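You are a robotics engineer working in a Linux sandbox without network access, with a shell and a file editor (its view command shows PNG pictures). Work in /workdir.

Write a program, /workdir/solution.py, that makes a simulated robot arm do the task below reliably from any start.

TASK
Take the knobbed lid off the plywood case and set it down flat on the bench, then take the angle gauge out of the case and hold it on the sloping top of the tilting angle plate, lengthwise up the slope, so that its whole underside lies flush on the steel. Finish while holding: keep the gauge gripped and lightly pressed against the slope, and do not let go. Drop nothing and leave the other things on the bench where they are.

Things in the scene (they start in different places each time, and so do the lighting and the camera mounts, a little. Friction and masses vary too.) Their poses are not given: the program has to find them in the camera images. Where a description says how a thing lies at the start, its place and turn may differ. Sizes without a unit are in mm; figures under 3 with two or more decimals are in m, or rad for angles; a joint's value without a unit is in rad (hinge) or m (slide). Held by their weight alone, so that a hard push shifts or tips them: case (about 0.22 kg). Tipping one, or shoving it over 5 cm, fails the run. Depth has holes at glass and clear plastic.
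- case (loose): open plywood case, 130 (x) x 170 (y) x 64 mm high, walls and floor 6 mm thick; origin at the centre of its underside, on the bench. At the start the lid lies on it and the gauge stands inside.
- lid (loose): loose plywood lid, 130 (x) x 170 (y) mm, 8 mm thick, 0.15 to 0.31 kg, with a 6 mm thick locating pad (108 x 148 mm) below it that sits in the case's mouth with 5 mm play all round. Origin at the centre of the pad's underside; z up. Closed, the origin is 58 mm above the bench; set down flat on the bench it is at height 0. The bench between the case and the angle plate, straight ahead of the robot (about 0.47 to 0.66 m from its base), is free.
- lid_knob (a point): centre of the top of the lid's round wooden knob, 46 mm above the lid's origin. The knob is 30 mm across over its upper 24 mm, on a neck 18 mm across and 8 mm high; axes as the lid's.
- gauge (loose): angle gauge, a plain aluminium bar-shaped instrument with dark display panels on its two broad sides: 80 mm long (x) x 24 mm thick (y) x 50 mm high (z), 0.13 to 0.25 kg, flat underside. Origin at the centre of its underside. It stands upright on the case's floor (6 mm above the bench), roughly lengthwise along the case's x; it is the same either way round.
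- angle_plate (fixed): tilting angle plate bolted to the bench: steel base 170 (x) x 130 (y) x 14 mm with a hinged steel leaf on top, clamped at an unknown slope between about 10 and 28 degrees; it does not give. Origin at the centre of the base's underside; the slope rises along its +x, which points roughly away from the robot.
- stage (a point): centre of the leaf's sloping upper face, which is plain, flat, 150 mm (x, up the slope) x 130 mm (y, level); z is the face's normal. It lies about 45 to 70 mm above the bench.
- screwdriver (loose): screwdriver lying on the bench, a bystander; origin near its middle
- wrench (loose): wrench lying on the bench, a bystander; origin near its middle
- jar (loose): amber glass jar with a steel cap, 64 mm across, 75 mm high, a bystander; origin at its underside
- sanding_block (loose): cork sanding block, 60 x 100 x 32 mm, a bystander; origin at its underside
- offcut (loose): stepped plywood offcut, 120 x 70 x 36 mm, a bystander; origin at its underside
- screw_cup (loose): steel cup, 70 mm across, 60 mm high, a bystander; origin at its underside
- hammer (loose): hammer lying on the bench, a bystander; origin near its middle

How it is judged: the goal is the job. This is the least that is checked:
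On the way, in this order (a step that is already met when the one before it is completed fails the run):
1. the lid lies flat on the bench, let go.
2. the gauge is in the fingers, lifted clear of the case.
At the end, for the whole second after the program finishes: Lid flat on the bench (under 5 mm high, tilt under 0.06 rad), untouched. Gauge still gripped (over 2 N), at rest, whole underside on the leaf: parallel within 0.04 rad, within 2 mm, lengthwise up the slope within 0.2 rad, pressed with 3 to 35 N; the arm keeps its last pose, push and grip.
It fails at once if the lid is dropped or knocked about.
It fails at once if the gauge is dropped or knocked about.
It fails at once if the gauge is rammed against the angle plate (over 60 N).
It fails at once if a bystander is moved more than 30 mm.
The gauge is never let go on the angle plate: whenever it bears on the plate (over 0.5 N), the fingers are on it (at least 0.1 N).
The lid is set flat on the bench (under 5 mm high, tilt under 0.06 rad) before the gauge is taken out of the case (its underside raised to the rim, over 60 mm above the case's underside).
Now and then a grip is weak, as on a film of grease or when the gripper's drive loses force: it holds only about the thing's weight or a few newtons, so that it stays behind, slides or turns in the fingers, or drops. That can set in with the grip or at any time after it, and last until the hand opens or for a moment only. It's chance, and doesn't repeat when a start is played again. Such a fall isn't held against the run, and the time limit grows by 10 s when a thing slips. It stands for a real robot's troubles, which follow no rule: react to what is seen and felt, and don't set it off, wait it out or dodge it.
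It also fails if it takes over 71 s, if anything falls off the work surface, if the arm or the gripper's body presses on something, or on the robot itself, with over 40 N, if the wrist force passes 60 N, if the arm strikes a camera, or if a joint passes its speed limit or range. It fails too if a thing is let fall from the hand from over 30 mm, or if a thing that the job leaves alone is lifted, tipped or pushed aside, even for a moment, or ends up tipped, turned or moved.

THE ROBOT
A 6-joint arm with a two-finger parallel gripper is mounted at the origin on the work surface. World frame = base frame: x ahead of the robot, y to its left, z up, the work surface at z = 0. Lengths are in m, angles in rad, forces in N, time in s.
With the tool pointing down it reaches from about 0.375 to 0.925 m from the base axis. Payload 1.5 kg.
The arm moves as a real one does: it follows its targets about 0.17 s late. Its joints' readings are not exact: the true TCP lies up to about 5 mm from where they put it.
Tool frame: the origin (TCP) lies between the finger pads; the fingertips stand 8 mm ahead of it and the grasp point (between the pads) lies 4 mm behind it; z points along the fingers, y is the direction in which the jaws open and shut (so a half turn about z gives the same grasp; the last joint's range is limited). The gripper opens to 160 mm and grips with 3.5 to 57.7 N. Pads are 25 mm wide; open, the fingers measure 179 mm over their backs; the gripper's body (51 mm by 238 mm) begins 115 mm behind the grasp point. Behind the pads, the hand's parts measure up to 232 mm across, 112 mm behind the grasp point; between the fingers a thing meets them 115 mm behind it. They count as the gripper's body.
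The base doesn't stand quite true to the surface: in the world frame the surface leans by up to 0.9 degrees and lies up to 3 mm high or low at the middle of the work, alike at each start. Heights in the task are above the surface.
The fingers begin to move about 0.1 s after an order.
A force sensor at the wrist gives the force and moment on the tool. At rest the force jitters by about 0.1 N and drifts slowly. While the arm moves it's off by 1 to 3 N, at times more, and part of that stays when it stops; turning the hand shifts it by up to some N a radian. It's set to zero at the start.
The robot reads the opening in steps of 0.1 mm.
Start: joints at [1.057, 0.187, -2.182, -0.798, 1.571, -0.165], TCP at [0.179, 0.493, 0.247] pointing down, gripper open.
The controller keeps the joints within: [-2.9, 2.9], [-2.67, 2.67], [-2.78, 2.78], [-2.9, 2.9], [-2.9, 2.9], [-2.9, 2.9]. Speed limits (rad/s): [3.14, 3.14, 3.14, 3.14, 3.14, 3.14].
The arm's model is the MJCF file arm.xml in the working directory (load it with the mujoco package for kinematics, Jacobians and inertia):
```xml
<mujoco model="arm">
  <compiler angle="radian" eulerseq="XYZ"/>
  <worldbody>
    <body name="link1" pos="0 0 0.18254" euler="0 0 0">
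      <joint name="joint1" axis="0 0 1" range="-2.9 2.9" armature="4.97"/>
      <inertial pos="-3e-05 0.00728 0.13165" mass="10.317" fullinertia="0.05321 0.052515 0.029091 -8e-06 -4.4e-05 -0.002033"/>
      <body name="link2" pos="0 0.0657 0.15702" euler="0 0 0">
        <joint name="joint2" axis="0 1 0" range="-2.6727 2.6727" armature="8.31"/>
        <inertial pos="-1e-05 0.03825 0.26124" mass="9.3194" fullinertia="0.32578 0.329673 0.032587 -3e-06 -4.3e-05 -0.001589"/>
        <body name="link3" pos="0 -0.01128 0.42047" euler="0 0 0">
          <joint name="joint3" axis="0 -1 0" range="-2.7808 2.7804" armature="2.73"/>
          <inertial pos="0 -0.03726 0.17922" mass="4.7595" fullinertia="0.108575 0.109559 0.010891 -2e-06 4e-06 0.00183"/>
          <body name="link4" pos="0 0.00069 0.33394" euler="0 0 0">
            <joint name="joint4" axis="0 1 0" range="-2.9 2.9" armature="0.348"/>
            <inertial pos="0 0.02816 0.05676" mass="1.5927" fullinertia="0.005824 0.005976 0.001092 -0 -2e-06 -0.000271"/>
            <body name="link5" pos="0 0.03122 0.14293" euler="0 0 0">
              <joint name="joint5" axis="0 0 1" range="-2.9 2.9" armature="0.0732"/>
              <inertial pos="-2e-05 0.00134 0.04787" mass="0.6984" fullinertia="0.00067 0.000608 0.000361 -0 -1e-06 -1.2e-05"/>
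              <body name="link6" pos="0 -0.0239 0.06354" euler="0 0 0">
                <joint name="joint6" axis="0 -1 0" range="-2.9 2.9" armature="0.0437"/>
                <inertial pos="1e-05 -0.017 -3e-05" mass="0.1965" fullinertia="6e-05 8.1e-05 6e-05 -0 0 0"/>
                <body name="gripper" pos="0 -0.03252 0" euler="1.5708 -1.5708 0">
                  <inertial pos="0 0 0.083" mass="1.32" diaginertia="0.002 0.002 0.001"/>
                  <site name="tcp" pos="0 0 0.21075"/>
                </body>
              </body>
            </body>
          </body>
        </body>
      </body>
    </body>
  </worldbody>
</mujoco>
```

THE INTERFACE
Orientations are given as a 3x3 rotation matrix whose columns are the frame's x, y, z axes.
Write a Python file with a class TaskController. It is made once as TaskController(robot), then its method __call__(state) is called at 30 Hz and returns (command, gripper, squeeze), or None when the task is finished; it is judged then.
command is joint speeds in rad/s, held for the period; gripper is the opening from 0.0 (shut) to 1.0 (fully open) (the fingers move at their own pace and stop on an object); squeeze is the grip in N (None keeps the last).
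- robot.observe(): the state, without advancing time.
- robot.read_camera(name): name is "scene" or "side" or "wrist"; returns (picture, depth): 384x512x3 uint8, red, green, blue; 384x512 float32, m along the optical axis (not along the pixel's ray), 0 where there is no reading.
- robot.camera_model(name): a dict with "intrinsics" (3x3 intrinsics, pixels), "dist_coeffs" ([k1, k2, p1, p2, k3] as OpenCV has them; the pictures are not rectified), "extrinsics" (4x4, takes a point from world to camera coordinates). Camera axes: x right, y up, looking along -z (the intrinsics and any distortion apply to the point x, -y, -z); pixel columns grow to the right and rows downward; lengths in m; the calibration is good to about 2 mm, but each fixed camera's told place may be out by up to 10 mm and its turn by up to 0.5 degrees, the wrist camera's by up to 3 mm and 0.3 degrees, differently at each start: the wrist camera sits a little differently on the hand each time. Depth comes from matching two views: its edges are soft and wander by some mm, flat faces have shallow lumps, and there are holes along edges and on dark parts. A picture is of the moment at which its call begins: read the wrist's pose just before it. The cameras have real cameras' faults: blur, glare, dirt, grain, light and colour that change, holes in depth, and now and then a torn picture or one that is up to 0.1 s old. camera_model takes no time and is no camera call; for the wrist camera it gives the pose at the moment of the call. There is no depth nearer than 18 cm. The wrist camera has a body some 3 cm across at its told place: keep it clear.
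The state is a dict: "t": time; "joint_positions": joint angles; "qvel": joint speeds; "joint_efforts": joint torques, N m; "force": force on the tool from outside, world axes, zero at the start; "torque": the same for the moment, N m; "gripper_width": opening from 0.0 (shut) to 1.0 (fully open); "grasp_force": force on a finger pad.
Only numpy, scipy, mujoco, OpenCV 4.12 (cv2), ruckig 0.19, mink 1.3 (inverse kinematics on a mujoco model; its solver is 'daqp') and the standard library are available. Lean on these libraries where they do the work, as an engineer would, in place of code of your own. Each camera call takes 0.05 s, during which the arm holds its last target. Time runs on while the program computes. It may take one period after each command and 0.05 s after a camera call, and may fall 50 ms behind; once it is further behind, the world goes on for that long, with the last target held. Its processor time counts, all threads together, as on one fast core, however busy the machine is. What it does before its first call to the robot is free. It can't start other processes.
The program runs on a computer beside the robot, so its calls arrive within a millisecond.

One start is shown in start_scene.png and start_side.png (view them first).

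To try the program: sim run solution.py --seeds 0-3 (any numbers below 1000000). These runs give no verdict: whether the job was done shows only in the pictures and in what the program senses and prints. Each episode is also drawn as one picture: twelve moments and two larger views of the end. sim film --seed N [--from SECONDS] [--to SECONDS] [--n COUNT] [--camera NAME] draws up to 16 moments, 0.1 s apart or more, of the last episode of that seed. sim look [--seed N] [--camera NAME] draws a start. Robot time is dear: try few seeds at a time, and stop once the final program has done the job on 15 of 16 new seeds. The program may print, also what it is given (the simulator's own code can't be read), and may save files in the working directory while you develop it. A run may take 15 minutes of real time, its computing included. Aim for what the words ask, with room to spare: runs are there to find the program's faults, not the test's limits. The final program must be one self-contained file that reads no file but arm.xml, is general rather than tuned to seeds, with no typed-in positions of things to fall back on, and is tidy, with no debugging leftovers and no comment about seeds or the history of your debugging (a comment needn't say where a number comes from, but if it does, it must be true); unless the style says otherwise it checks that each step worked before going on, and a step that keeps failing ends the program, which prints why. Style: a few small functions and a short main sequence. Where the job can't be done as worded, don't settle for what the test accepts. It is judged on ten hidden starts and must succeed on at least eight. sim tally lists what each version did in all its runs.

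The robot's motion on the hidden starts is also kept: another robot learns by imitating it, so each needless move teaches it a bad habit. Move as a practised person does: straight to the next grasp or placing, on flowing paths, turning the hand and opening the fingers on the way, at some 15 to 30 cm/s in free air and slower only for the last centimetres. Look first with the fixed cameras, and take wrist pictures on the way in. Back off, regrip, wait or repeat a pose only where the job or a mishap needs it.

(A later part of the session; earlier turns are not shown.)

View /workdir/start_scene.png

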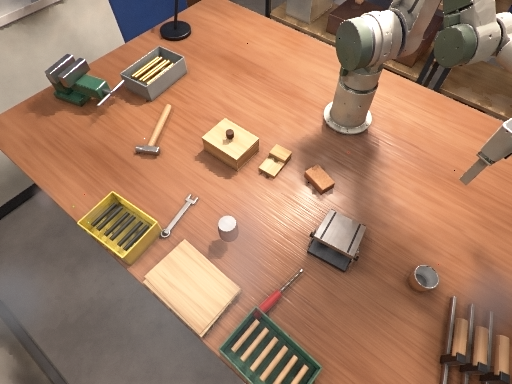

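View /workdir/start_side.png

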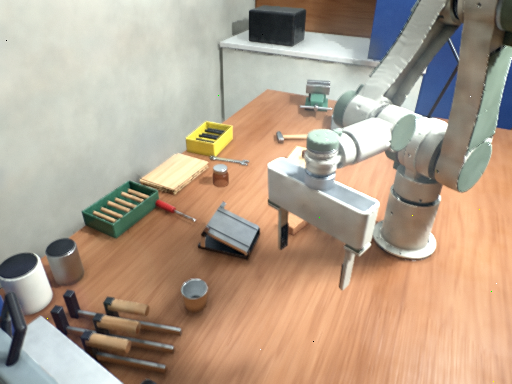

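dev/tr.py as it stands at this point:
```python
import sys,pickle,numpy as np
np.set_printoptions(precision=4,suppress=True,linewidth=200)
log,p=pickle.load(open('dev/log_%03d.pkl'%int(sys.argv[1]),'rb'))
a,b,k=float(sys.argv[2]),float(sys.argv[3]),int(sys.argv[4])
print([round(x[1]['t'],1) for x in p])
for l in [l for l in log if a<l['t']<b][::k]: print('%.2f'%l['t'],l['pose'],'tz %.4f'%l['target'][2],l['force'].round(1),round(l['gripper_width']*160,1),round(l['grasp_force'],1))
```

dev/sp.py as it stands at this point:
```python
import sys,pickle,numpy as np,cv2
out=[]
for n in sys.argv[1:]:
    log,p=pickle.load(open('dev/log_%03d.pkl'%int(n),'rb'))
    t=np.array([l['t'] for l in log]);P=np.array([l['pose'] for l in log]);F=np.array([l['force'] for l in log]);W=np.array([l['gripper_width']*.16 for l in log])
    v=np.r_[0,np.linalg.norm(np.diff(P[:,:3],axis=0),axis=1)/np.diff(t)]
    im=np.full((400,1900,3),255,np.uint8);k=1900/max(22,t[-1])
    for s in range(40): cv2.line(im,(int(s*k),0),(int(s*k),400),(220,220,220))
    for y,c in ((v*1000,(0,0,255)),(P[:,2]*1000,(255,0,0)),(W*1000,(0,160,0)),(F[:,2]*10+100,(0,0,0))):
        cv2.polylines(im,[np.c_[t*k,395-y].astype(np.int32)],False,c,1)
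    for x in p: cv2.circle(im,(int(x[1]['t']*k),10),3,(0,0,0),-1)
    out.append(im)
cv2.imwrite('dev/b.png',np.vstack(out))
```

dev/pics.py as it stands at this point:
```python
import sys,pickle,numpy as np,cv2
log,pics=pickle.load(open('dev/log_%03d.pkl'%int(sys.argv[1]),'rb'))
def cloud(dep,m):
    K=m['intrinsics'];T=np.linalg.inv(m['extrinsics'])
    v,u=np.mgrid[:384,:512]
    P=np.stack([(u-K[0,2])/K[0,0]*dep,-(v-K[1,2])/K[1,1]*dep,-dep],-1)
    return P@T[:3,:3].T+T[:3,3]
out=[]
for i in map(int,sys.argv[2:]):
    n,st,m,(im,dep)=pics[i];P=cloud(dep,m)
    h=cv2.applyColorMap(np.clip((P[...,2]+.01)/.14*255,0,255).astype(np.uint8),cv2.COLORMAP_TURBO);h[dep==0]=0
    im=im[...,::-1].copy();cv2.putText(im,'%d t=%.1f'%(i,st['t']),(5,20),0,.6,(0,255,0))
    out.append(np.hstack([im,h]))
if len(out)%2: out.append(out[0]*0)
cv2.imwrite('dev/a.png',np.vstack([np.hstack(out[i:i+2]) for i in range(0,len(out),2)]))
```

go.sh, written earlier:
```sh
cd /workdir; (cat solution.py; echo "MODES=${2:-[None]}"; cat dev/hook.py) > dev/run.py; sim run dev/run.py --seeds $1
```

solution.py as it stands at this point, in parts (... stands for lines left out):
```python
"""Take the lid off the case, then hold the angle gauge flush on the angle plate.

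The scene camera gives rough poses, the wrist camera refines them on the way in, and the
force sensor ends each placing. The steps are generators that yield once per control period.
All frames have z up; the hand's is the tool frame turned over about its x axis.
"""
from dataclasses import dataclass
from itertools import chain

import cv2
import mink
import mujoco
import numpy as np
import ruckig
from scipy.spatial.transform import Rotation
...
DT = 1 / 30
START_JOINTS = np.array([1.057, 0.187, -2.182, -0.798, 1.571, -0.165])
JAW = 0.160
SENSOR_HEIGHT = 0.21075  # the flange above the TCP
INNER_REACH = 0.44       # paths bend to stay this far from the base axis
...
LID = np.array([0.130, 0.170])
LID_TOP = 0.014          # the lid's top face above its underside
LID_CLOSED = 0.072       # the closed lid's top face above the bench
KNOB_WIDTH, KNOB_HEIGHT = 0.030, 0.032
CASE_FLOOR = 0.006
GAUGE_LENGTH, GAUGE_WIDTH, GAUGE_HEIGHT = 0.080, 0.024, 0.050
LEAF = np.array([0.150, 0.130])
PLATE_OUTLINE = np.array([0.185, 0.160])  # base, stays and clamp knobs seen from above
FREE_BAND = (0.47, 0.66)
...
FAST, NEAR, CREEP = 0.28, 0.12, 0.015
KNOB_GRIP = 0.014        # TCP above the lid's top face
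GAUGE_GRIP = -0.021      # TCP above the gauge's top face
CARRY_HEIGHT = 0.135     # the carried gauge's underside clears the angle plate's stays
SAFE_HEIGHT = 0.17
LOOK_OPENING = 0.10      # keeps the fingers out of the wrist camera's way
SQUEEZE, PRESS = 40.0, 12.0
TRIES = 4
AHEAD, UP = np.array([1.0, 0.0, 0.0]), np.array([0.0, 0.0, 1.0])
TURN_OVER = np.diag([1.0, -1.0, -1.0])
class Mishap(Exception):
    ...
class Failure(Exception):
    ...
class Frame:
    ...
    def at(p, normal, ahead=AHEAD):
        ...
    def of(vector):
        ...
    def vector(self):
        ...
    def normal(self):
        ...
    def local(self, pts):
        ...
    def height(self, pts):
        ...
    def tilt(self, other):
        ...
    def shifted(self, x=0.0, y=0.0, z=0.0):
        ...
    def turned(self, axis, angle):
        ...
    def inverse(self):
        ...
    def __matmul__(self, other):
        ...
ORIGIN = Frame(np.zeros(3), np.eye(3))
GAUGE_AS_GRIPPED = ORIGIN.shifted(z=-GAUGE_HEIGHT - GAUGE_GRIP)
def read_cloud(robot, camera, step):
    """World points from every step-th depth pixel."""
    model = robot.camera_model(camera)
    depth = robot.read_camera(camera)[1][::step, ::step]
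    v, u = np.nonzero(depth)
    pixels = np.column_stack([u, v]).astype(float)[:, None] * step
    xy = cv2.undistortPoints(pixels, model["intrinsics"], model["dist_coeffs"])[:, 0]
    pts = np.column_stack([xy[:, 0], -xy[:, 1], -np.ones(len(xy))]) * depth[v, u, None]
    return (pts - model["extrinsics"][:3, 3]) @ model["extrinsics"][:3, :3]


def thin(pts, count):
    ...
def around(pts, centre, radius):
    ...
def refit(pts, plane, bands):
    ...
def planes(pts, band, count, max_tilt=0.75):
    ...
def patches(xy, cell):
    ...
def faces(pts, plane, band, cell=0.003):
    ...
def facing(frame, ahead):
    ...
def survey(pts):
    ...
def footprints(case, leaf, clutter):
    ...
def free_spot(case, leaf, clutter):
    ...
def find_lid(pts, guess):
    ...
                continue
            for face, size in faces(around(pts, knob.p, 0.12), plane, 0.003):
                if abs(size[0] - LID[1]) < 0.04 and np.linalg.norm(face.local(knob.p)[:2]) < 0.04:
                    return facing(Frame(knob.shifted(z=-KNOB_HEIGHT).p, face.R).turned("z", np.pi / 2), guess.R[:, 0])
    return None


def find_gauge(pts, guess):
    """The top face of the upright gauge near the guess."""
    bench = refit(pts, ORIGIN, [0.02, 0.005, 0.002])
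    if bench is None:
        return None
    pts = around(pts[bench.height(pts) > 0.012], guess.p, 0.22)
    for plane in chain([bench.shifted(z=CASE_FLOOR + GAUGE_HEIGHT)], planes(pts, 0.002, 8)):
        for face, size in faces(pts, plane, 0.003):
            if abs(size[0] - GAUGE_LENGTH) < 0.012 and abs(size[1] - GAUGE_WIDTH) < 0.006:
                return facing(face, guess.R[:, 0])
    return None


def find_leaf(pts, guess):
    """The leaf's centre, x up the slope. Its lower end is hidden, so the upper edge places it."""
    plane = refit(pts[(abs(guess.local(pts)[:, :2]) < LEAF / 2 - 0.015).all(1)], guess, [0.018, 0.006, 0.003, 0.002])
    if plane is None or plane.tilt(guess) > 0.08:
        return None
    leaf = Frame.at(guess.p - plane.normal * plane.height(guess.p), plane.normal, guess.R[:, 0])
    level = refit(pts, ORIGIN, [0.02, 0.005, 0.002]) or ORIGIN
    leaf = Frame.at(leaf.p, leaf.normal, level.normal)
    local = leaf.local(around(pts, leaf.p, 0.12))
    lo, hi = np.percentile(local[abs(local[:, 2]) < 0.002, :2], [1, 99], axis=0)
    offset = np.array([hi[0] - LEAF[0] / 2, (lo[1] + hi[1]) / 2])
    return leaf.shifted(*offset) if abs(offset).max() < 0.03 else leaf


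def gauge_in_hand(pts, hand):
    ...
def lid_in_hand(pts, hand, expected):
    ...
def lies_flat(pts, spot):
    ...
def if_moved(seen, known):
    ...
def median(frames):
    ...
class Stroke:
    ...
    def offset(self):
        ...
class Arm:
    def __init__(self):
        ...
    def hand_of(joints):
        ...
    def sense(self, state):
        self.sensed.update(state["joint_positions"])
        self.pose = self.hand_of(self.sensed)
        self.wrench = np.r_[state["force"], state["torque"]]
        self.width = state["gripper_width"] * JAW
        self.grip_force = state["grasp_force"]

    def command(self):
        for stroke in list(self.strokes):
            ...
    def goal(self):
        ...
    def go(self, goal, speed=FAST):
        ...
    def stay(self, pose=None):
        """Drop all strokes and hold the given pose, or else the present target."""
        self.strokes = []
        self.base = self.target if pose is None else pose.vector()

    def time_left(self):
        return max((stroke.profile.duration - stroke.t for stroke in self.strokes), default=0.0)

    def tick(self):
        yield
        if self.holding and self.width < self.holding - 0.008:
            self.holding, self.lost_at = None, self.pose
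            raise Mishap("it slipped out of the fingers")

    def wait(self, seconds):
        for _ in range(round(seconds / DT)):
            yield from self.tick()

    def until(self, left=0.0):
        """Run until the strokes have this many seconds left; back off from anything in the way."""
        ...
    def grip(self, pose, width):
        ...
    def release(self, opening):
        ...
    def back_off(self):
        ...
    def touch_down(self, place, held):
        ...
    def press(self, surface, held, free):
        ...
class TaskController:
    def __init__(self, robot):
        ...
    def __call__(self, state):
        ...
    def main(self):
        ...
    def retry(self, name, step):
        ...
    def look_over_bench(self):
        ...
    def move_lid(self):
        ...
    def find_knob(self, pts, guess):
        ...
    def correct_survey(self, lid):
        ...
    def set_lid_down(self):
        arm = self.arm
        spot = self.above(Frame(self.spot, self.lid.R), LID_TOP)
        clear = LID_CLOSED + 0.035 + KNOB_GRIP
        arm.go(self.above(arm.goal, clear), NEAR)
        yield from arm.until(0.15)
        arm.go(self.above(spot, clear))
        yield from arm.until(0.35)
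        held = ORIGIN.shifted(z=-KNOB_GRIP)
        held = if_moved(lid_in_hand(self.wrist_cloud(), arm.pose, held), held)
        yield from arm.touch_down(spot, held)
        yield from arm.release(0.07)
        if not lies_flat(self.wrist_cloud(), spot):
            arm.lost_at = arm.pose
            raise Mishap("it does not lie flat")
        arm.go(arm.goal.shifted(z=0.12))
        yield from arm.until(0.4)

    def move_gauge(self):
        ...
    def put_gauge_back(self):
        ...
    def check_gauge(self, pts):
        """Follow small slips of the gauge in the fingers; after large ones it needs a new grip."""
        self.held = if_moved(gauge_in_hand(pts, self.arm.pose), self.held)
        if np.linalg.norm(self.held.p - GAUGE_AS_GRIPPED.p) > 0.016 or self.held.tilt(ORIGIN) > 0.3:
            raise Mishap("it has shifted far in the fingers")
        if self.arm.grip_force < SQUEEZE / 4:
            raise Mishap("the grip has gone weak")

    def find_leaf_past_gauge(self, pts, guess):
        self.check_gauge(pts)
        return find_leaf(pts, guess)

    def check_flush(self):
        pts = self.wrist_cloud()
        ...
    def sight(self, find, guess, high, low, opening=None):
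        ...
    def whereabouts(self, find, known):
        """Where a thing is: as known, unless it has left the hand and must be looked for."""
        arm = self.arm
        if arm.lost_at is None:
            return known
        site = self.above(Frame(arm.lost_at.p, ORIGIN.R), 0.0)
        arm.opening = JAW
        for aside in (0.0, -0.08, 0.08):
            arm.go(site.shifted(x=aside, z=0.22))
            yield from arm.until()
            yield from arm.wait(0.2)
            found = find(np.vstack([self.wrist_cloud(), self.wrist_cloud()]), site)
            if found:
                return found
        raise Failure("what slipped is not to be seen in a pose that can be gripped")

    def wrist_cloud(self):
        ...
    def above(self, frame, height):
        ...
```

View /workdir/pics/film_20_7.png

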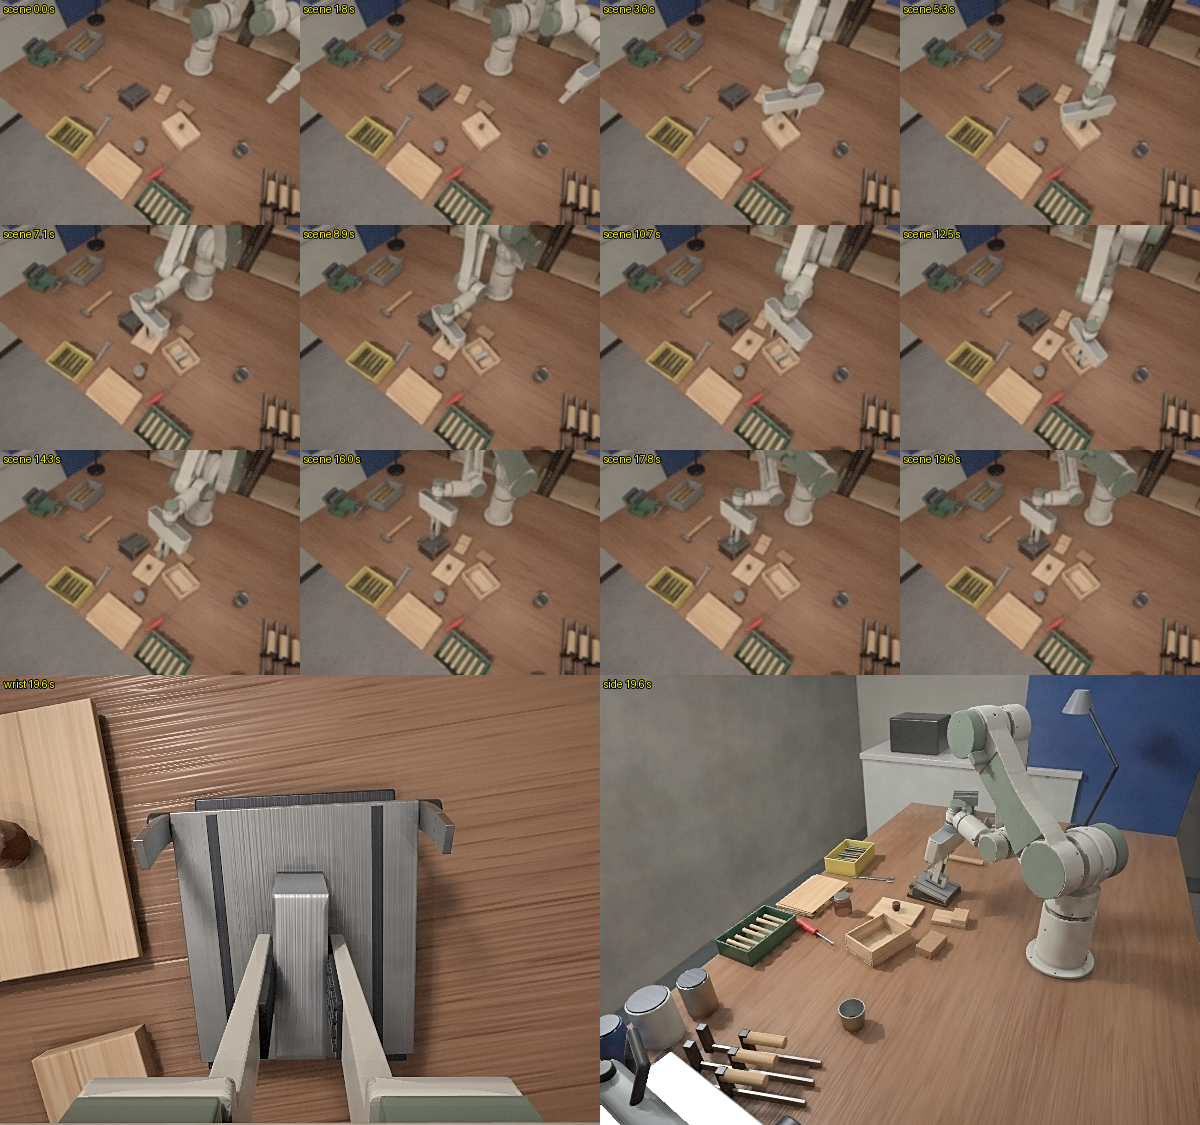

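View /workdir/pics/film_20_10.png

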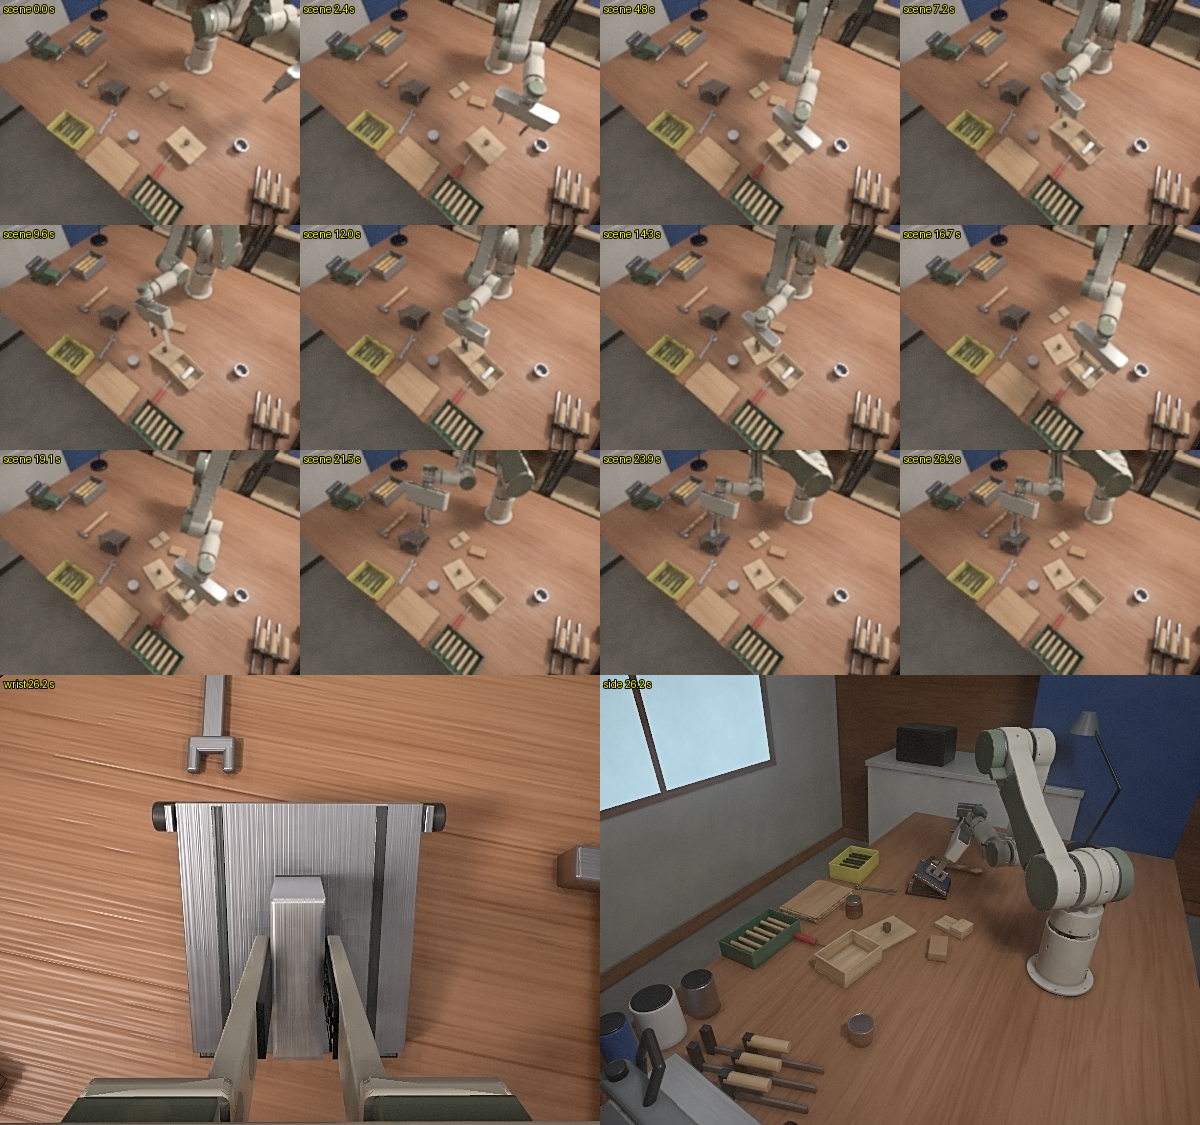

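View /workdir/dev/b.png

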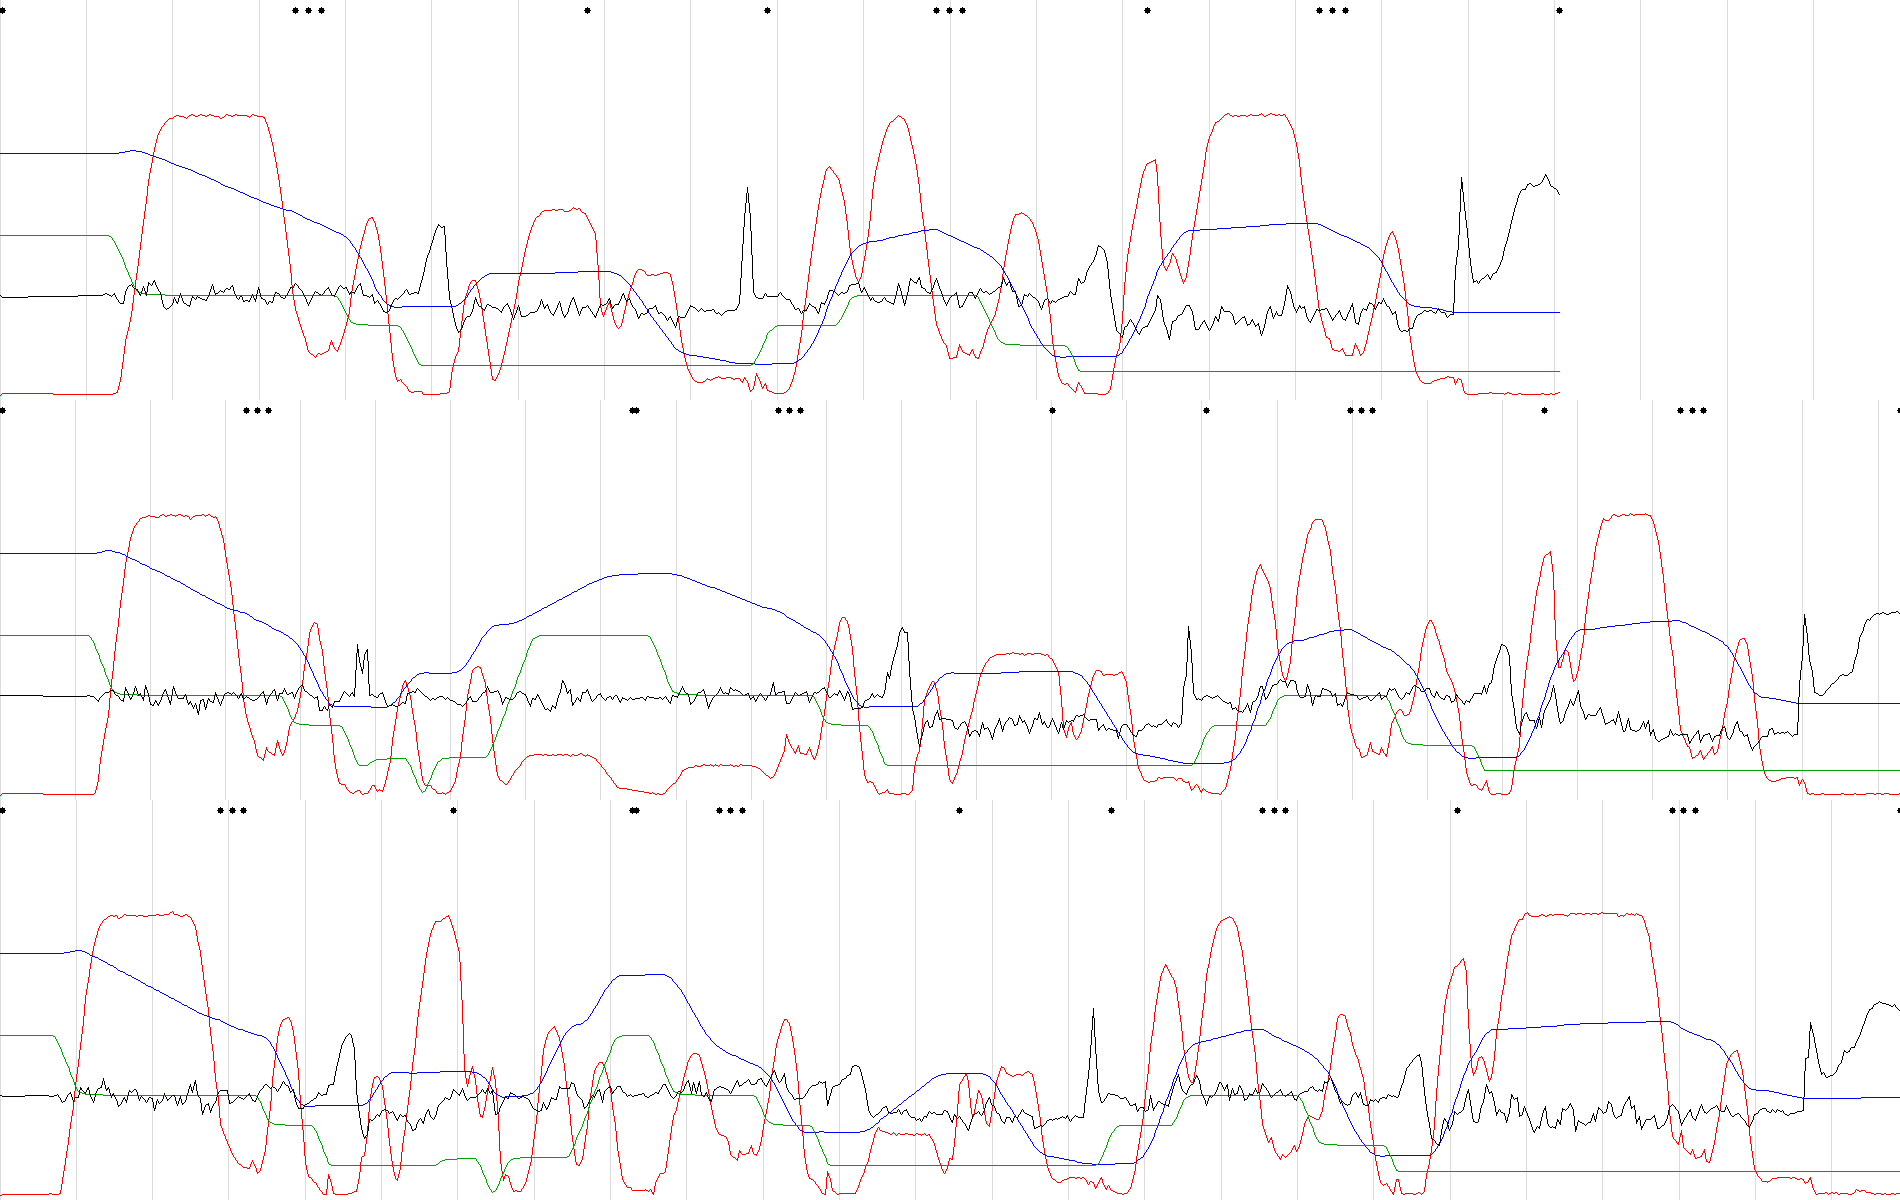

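```bash
cd /workdir; python - <<'E'
s=open('solution.py').read()
def rep(a,b):
    global s
    assert s.count(a)==1,(a,s.count(a)); s=s.replace(a,b)
def cut(a,b,new):
    global s
    i=s.index(a);j=s.index(b,i); s=s[:i]+new+s[j:]
rep("from itertools import chain\n","")
cut("def find_gauge","def find_leaf",'''def find_gauge(pts, guess):
    """The top face of the gauge standing near the guess: in the case, on the bench or on the lid."""
    bench = refit(pts, ORIGIN, [0.02, 0.005, 0.002])
    if bench is None:
        return None
    pts = around(pts, guess.p, 0.22)
    for support in (CASE_FLOOR, 0.0, LID_TOP):
        for face, size in faces(pts, bench.shifted(z=support + GAUGE_HEIGHT), 0.003):
            if abs(size[0] - GAUGE_LENGTH) < 0.012 and abs(size[1] - GAUGE_WIDTH) < 0.007:
                return facing(face, guess.R[:, 0])
    return None


''')
cut("    def tick(","    def wait(",'''    def tick(self):
        was_holding = self.holding
        yield
        if was_holding and not self.holding:
            raise Mishap("it slipped out of the fingers")

''')
rep('''        self.grip_force = state["grasp_force"]
''','''        self.grip_force = state["grasp_force"]
        if self.holding and self.width < self.holding - 0.008:
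            self.holding, self.lost_at = None, self.pose
''')
rep("site = self.above(Frame(arm.lost_at.p, ORIGIN.R), 0.0)","site = self.above(arm.lost_at, 0.0)")
rep("self.wrist_cloud()]), site)","self.wrist_cloud()]), Frame(site.p, known.R))")
rep('''NEAR)
        yield from arm.until(0.15)
''','''NEAR)
        yield from arm.until(0.27)
''')
rep('''    plane = refit(pts[(abs(guess.local(pts)[:, :2]) < LEAF / 2 - 0.015).all(1)], guess, [0.018, 0.006, 0.003, 0.002])
    if plane is None or plane.tilt(guess) > 0.08:
''','''    inner = pts[(abs(guess.local(pts)) < np.r_[LEAF / 2 - 0.015, 0.018]).all(1)]
    plane = refit(inner, guess, [0.018, 0.006, 0.003, 0.002])
    if len(inner) < 400 or plane is None or plane.tilt(guess) > 0.1:
''')
cut("    pixels = np.column","def thin",'''    pixels = np.column_stack([u, v]).astype(np.float32)[:, None] * step
    xy = cv2.undistortPoints(pixels, model["intrinsics"], model["dist_coeffs"])[:, 0]
    pts = np.column_stack([xy[:, 0], -xy[:, 1], -np.ones_like(xy[:, 0])]) * depth[v, u, None]
    to_camera = model["extrinsics"].astype(np.float32)
    return (pts - to_camera[:3, 3]) @ to_camera[:3, :3]


''')
open('solution.py','w').write(s)
E
sh dev/go.sh 11-18 | grep -v -e press -e drawn
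```

```text
seed 11: ran (19.76 s, 0.66 s of it while the program computed)
  peaks (forces smoothed over 0.04 s; joint_speed as a share of its limit): {'wrist_N': 32.84, 'joint_speed': 0.49}
  printed:
    /workdir/dev/log_016.pkl None
    spot 0.035110651193055675 -1.1 [0.565  0.1205 0.    ]
      in hand [-0.     -0.     -0.0156 -0.      0.0023 -0.003 ]
      in hand [-0.0001  0.     -0.0308  0.      0.0029  0.    ]
      in hand [-0.0001  0.     -0.0308  0.      0.0037  0.    ]
      in hand [-0.0001  0.     -0.0308  0.      0.0018  0.    ]
      in hand [-0.0002  0.     -0.0308  0.      0.0057  0.    ]
      in hand [-0.      0.     -0.0307  0.      0.0003  0.    ]
    flush [ 0.0169 -0.0051  0.0009  0.0016  0.0005 -0.0026]
    Done: the gauge is held flush on the slope.
seed 12: ran (21.32 s, 0.62 s of it while the program computed)
  peaks (forces smoothed over 0.04 s; joint_speed as a share of its limit): {'wrist_N': 11.62, 'joint_speed': 0.23}
  printed:
    /workdir/dev/log_015.pkl None
    spot 0.03613651855082657 0.0 [ 0.555  -0.1583  0.    ]
      in hand [-0.0001  0.     -0.0155  0.      0.0041  0.0012]
      in hand [-0.0002  0.     -0.0312  0.      0.0078  0.    ]
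      in hand [-0.      0.     -0.0313  0.      0.0015  0.    ]
      in hand [-0.0002  0.     -0.0312  0.      0.0058  0.    ]
      in hand [-0.0002  0.     -0.0313  0.      0.0051  0.    ]
      in hand [-0.0001  0.     -0.0312  0.      0.0026  0.    ]
    flush [ 0.0015  0.001   0.0019 -0.0003 -0.0019  0.0018]
    Done: the gauge is held flush on the slope.
seed 13: ran (20.05 s, 0.65 s of it while the program computed)
  peaks (forces smoothed over 0.04 s; joint_speed as a share of its limit): {'wrist_N': 10.92, 'joint_speed': 0.24}
  printed:
    /workdir/dev/log_017.pkl None
    spot 0.038743444196295995 0.0 [0.585  0.0497 0.    ]
      in hand [-0.     -0.     -0.0158 -0.      0.0031 -0.0013]
      in hand [-0.0002  0.     -0.0315  0.      0.005   0.    ]
      in hand [-0.0002  0.     -0.0314  0.      0.0053  0.    ]
      in hand [-0.0002  0.     -0.0315  0.      0.0072  0.    ]
      in hand [-0.0002  0.     -0.0314  0.      0.0053  0.    ]
      in hand [-0.0003  0.     -0.0315  0.      0.0111  0.    ]
    flush [ 0.002   0.0008  0.0017 -0.001  -0.0099  0.0009]
    Done: the gauge is held flush on the slope.
seed 14: ran (21.77 s, 0.73 s of it while the program computed)
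  peaks (forces smoothed over 0.04 s; joint_speed as a share of its limit): {'wrist_N': 11.9, 'joint_speed': 0.22}
  printed:
    /workdir/dev/log_014.pkl None
    spot 0.037390318917547016 0.0 [ 0.575  -0.1489  0.    ]
      in hand [-0.0001 -0.     -0.0159 -0.      0.0038 -0.0004]
      in hand [-0.0003  0.     -0.0326  0.      0.0083  0.    ]
      in hand [-0.0002  0.     -0.0325  0.      0.0076  0.    ]
      in hand [-0.0001  0.     -0.0325  0.      0.0037  0.    ]
      in hand [-0.0003  0.     -0.0325  0.      0.0081  0.    ]
      in hand [-0.0004  0.     -0.0325  0.      0.0121  0.    ]
    flush [ 0.0023 -0.     -0.0017 -0.0005 -0.0029  0.0012]
    Done: the gauge is held flush on the slope.
seed 15: ran (20.08 s, 1.05 s of it while the program computed)
  peaks (forces smoothed over 0.04 s; joint_speed as a share of its limit): {'wrist_N': 11.72, 'joint_speed': 0.25}
  printed:
    /workdir/dev/log_018.pkl None
    spot 0.03497109952224238 0.0 [0.575  0.1861 0.    ]
      in hand [-0.0001  0.     -0.0154  0.      0.0053  0.0027]
      in hand [ 0.0001  0.     -0.0312  0.     -0.003   0.    ]
      in hand [-0.0001  0.     -0.031   0.      0.0048  0.    ]
      in hand [-0.0001  0.     -0.031   0.      0.0041  0.    ]
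      in hand [ 0.0002  0.     -0.0311  0.     -0.0071  0.    ]
      in hand [-0.0001  0.     -0.031   0.      0.0033  0.    ]
    flush [ 0.0013 -0.001   0.002   0.0011 -0.0026 -0.0021]
    Done: the gauge is held flush on the slope.
seed 16: ran (25.72 s)
  peaks (forces smoothed over 0.04 s; joint_speed as a share of its limit): {'wrist_N': 12.0, 'joint_speed': 0.22}
  printed:
    /workdir/dev/log_019.pkl None
    spot 0.042992506907709255 0.0 [ 0.565  -0.1286  0.    ]
      in hand [-0.      0.     -0.0153  0.      0.0032  0.0001]
    gauge: it slipped out of the fingers
      in hand [-0.0002  0.     -0.0311  0.      0.0073  0.    ]
      in hand [-0.0002  0.     -0.031   0.      0.0056  0.    ]
      in hand [-0.0002  0.     -0.031   0.      0.0064  0.    ]
      in hand [-0.0001  0.     -0.0311  0.      0.004   0.    ]
      in hand [-0.0001  0.     -0.031   0.      0.0021  0.    ]
    flush [ 0.0015  0.0001  0.0019  0.0001 -0.0027  0.0006]
    Done: the gauge is held flush on the slope.
seed 17: ran (40.53 s, 1.02 s of it while the program computed)
  peaks (forces smoothed over 0.04 s; joint_speed as a share of its limit): {'wrist_N': 11.75, 'joint_speed': 0.21}
  printed:
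    /workdir/dev/log_020.pkl None
    spot 0.04251499831518438 0.0 [0.565  0.0811 0.    ]
    lid: it slipped out of the fingers
      in hand [-0.0001  0.     -0.0156  0.      0.0033  0.0017]
      in hand [-0.0002  0.     -0.031   0.      0.0069  0.    ]
      in hand [ 0.0001  0.     -0.0311  0.     -0.0022  0.    ]
      in hand [-0.0002  0.     -0.031   0.      0.0058  0.    ]
      in hand [-0.0002  0.     -0.0309  0.      0.0062  0.    ]
    gauge: it slides in the fingers
      in hand [ 0.      0.     -0.0275  0.     -0.001   0.    ]
      in hand [-0.0001  0.     -0.0311  0.      0.0027  0.    ]
      in hand [-0.0003  0.     -0.0311  0.      0.0089  0.    ]
      in hand [-0.0003  0.     -0.0311  0.      0.0084  0.    ]
      in hand [-0.0003  0.     -0.0311  0.      0.0084  0.    ]
      in hand [-0.0002  0.     -0.0311  0.      0.0072  0.    ]
    flush [ 0.0014 -0.0013  0.0016  0.0012 -0.0066 -0.0024]
    Done: the gauge is held flush on the slope.
seed 18: ran (21.67 s, 1.51 s of it while the program computed)
  peaks (forces smoothed over 0.04 s; joint_speed as a share of its limit): {'wrist_N': 11.75, 'joint_speed': 0.22}
  printed:
    /workdir/dev/log_021.pkl None
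    spot 0.037381822375214466 0.0 [ 0.555  -0.0798  0.    ]
      in hand [-0.0001  0.     -0.0156  0.      0.0075  0.0012]
      in hand [-0.0003  0.     -0.0316  0.      0.0089  0.    ]
      in hand [-0.0002  0.     -0.0316  0.      0.0066  0.    ]
      in hand [-0.0002  0.     -0.0316  0.      0.0058  0.    ]
      in hand [-0.0003  0.     -0.0316  0.      0.0095  0.    ]
      in hand [-0.0002  0.     -0.0316  0.      0.0068  0.    ]
    flush [ 0.0015  0.0007  0.0017 -0.     -0.0015  0.0016]
    Done: the gauge is held flush on the slope.
8 run
```

```bash
cd /workdir; python dev/tr.py 16 15.3 20 2; python dev/sp.py 16 19 20
```

View /workdir/dev/b.png

```bash
cd /workdir; ls pics | tail -12; python dev/pics.py 16 10 11 12 13
```

View /workdir/dev/a.png

```text
[0.0, 2.6, 2.8, 2.9, 5.8, 7.9, 9.9, 10.0, 10.2, 12.3, 14.8, 14.9, 15.1, 18.3]
15.31 [ 0.4106 -0.1687  0.1599 -0.3091 -0.2851 -0.0032] tz 0.1417 [-2.7  3.3 -2. ] 23.9 39.9
15.38 [ 0.4117 -0.171   0.1549 -0.2903 -0.2915 -0.0029] tz 0.1366 [-3.2  3.3 -2.6] 23.9 39.9
15.44 [ 0.4127 -0.1734  0.1488 -0.27   -0.2984 -0.0019] tz 0.1303 [-3.1  1.8 -3.1] 23.9 39.9
15.51 [ 0.4139 -0.1759  0.1425 -0.2519 -0.3079 -0.0024] tz 0.1221 [-3.5  1.7 -3.3] 23.9 39.9
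15.57 [ 0.4156 -0.1781  0.1357 -0.2384 -0.3209 -0.0051] tz 0.1131 [-2.9  1.9 -1.8] 23.9 39.9
15.64 [ 0.4171 -0.1793  0.127  -0.23   -0.3357 -0.0089] tz 0.1055 [-1.1  2.4 -0.7] 23.9 39.9
15.71 [ 0.4171 -0.179   0.1158 -0.2257 -0.3478 -0.0113] tz 0.1001 [-2.8  2.  -2.1] 23.9 39.9
15.78 [ 0.4154 -0.1774  0.1041 -0.2243 -0.3551 -0.0116] tz 0.0967 [-2.8  1.6 -3.9] 23.9 39.9
15.84 [ 0.4134 -0.1756  0.095  -0.2238 -0.3606 -0.0113] tz 0.0947 [-3.9  2.5 -3.4] 23.9 39.9
15.91 [ 0.4131 -0.1754  0.0933 -0.2216 -0.3757 -0.0165] tz 0.0936 [-15.7   5.7  18.6] 23.9 40.0
15.97 [ 0.4132 -0.1754  0.0933 -0.2206 -0.3853 -0.018 ] tz 0.0937 [-20.2   8.1  29.5] 23.9 40.0
16.04 [ 0.4134 -0.1757  0.0934 -0.2206 -0.3874 -0.0143] tz 0.0940 [-15.5   7.8  18.1] 23.9 40.0
16.11 [ 0.4138 -0.1764  0.0937 -0.2212 -0.3888 -0.0128] tz 0.0941 [-8.7  5.   7.6] 23.9 40.0
16.18 [ 0.4139 -0.1768  0.0939 -0.2213 -0.3892 -0.0122] tz 0.0942 [-6.9  4.1  3.9] 23.9 40.0
16.24 [ 0.414  -0.177   0.0939 -0.2212 -0.3894 -0.012 ] tz 0.0942 [-6.   3.5  2. ] 23.9 40.0
16.31 [ 0.414  -0.177   0.0939 -0.2213 -0.3887 -0.0115] tz 0.0941 [-5.6  3.   1.9] 23.9 40.0
16.38 [ 0.414  -0.177   0.0939 -0.2215 -0.3873 -0.0108] tz 0.0940 [-4.3  2.5  0.4] 23.9 40.0
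16.44 [ 0.414  -0.1768  0.0938 -0.222  -0.3851 -0.0092] tz 0.0939 [-3.9  2.5 -1.1] 23.9 40.0
16.51 [ 0.4138 -0.1766  0.0937 -0.2229 -0.3826 -0.0078] tz 0.0938 [-3.5  2.1 -2.6] 23.9 40.0
16.57 [ 0.4136 -0.1764  0.0938 -0.223  -0.3808 -0.0076] tz 0.0936 [-3.2  2.2 -3.2] 23.9 40.0
16.64 [ 0.4136 -0.1762  0.0938 -0.223  -0.38   -0.0074] tz 0.0934 [-3.3  2.6 -3. ] 23.9 40.0
16.71 [ 0.4136 -0.1761  0.0937 -0.2229 -0.3796 -0.0075] tz 0.0932 [-3.6  2.5 -2.1] 23.9 40.0
16.77 [ 0.4136 -0.1761  0.0937 -0.2228 -0.3795 -0.0076] tz 0.0931 [-3.8  2.3 -2. ] 23.9 40.0
16.84 [ 0.4136 -0.176   0.0937 -0.2227 -0.3794 -0.0076] tz 0.0929 [-3.9  2.3 -1.7] 23.9 40.0
16.91 [ 0.4136 -0.1759  0.0937 -0.2225 -0.3795 -0.0077] tz 0.0927 [-3.8  2.3 -1.5] 23.9 40.0
16.98 [ 0.4136 -0.1759  0.0936 -0.2227 -0.3795 -0.0076] tz 0.0926 [-4.5  2.2  0.6] 23.9 40.0
17.04 [ 0.4136 -0.1758  0.0936 -0.2226 -0.3798 -0.0077] tz 0.0924 [-5.4  2.1  1.9] 23.9 40.0
17.11 [ 0.4136 -0.1758  0.0935 -0.2224 -0.3805 -0.0082] tz 0.0923 [-7.   3.   3.9] 23.9 40.0
17.18 [ 0.4136 -0.1758  0.0935 -0.2221 -0.3821 -0.0089] tz 0.0922 [-8.8  3.1  6.4] 23.9 40.0
17.24 [ 0.4136 -0.1758  0.0935 -0.2217 -0.3842 -0.0099] tz 0.0922 [-10.6   3.9   9.9] 23.9 40.0
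17.31 [ 0.4137 -0.1758  0.0935 -0.2211 -0.3862 -0.0108] tz 0.0923 [-12.    3.9  12. ] 23.9 40.0
17.38 [ 0.4137 -0.1758  0.0935 -0.2208 -0.3872 -0.011 ] tz 0.0923 [-12.8   4.4  13. ] 23.9 40.0
17.44 [ 0.4137 -0.1758  0.0936 -0.2206 -0.3877 -0.0112] tz 0.0924 [-12.7   4.3  12.9] 23.9 40.0
17.51 [ 0.4137 -0.1758  0.0936 -0.2206 -0.3878 -0.0112] tz 0.0925 [-12.6   4.3  12.2] 23.9 40.0
17.57 [ 0.4137 -0.1758  0.0936 -0.2205 -0.3878 -0.0111] tz 0.0926 [-11.7   3.9  11.4] 23.9 40.0
17.64 [ 0.4137 -0.1758  0.0936 -0.2205 -0.3878 -0.0111] tz 0.0927 [-10.9   3.6  11.3] 23.9 40.0
17.71 [ 0.4137 -0.1758  0.0936 -0.2206 -0.3878 -0.0111] tz 0.0928 [-10.8   3.5  10.7] 23.9 40.0
17.77 [ 0.4137 -0.1758  0.0936 -0.2206 -0.3878 -0.0111] tz 0.0928 [-10.6   3.5   9.8] 23.9 40.0
17.84 [ 0.4137 -0.1758  0.0936 -0.2206 -0.3874 -0.0109] tz 0.0929 [-9.9  3.   8.9] 23.9 40.0
17.91 [ 0.4137 -0.1758  0.0936 -0.2206 -0.387  -0.0107] tz 0.0929 [-9.5  3.   8.7] 23.9 40.0
17.98 [ 0.4137 -0.1758  0.0936 -0.2207 -0.3864 -0.0104] tz 0.0929 [-9.2  2.7  7.9] 23.9 40.0
18.04 [ 0.4137 -0.1758  0.0936 -0.2208 -0.386  -0.0102] tz 0.0930 [-8.6  2.6  7.2] 23.9 40.0
18.11 [ 0.4138 -0.1758  0.0936 -0.2208 -0.3856 -0.01  ] tz 0.0930 [-8.4  2.3  6.8] 23.9 40.0
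18.18 [ 0.4137 -0.1758  0.0936 -0.2208 -0.3853 -0.0099] tz 0.0929 [-8.   2.4  6.6] 23.9 40.0
18.24 [ 0.4138 -0.1758  0.0936 -0.2208 -0.3853 -0.0099] tz 0.0929 [-7.8  2.2  6.3] 23.9 40.0
18.31 [ 0.4137 -0.1758  0.0936 -0.2208 -0.3852 -0.0099] tz 0.0929 [-7.9  2.5  6.3] 23.9 40.0
```

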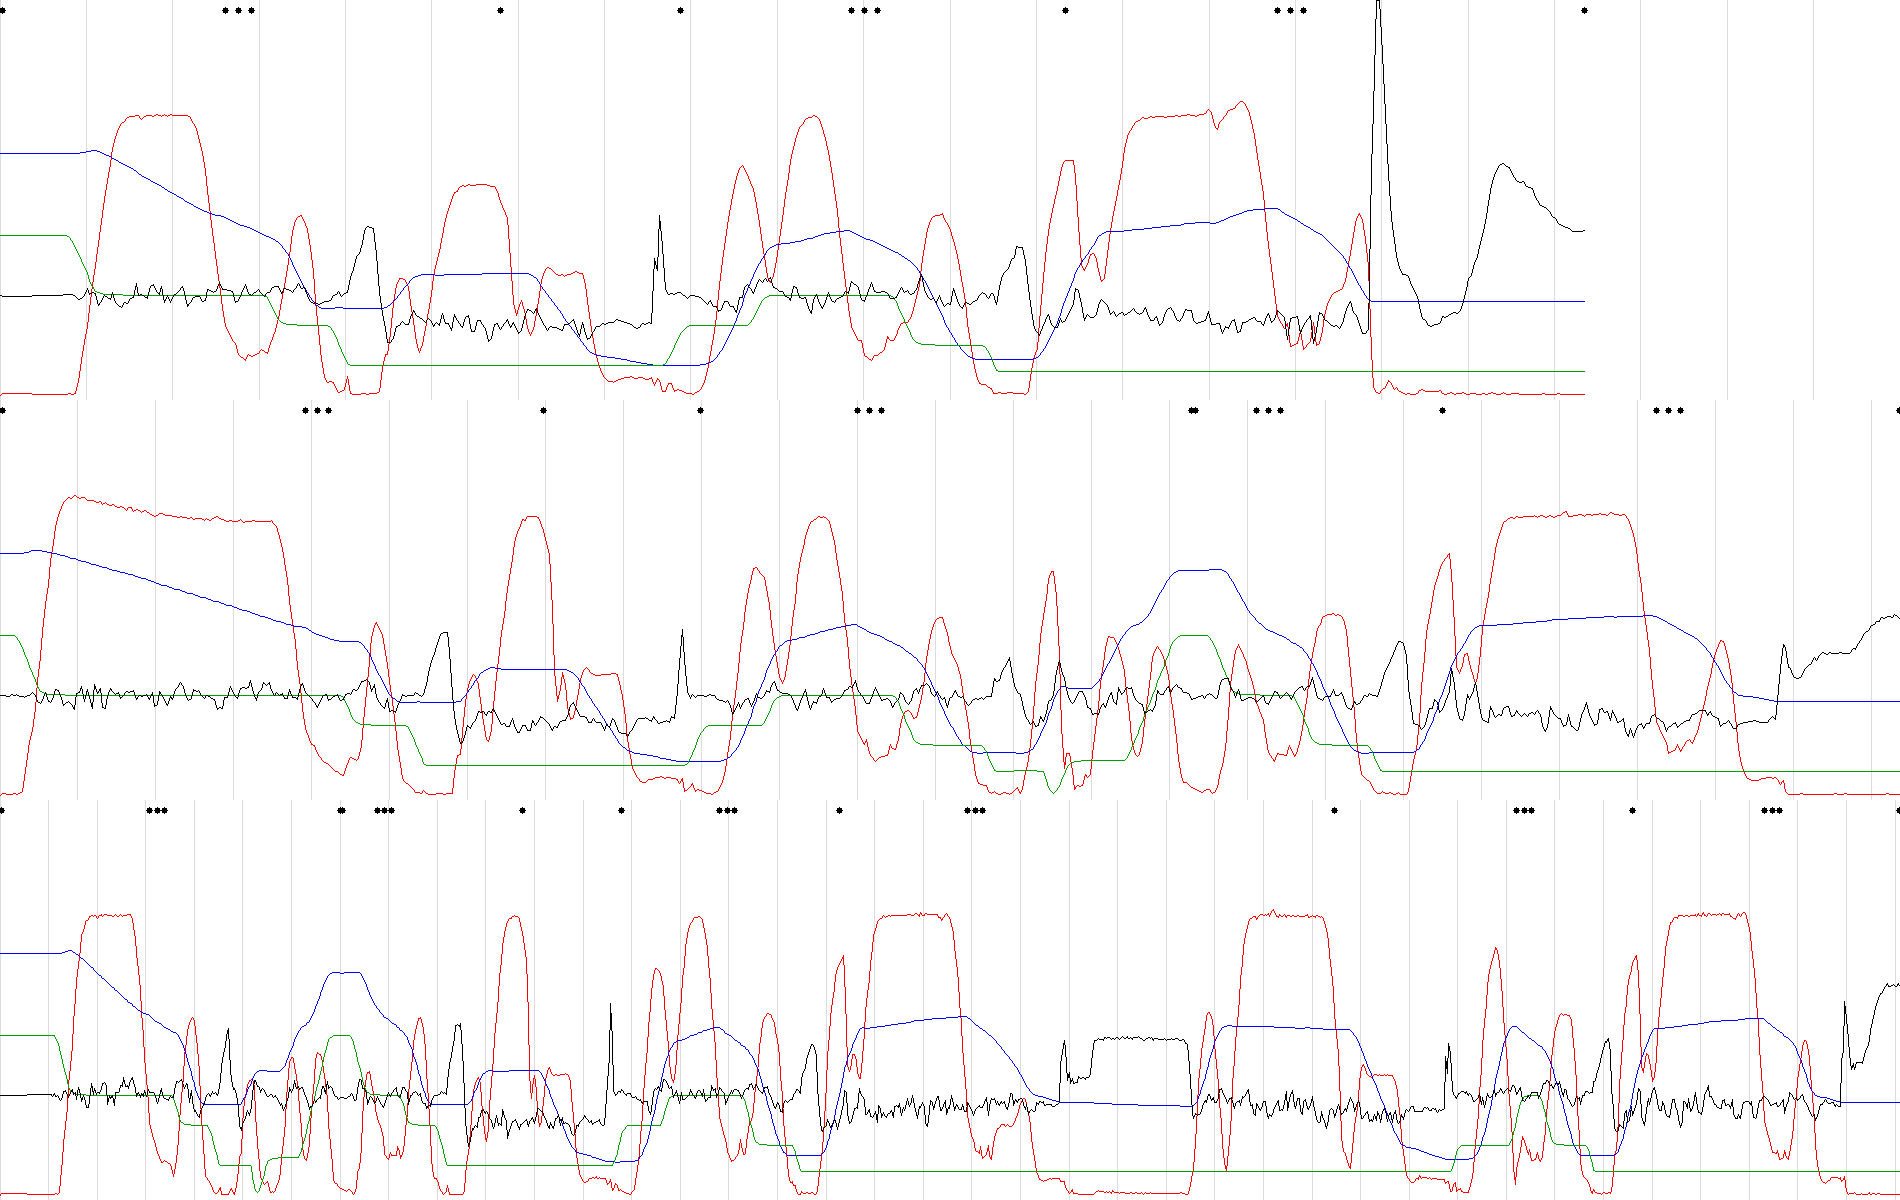

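```text
film_20_8.png
film_20_9.png
film_28_11.png
film_28_12.png
film_28_13.png
film_28_14.png
film_28_15.png
film_28_16.png
film_28_17.png
film_28_18.png
film_8_0.png
film_8_1.png
```

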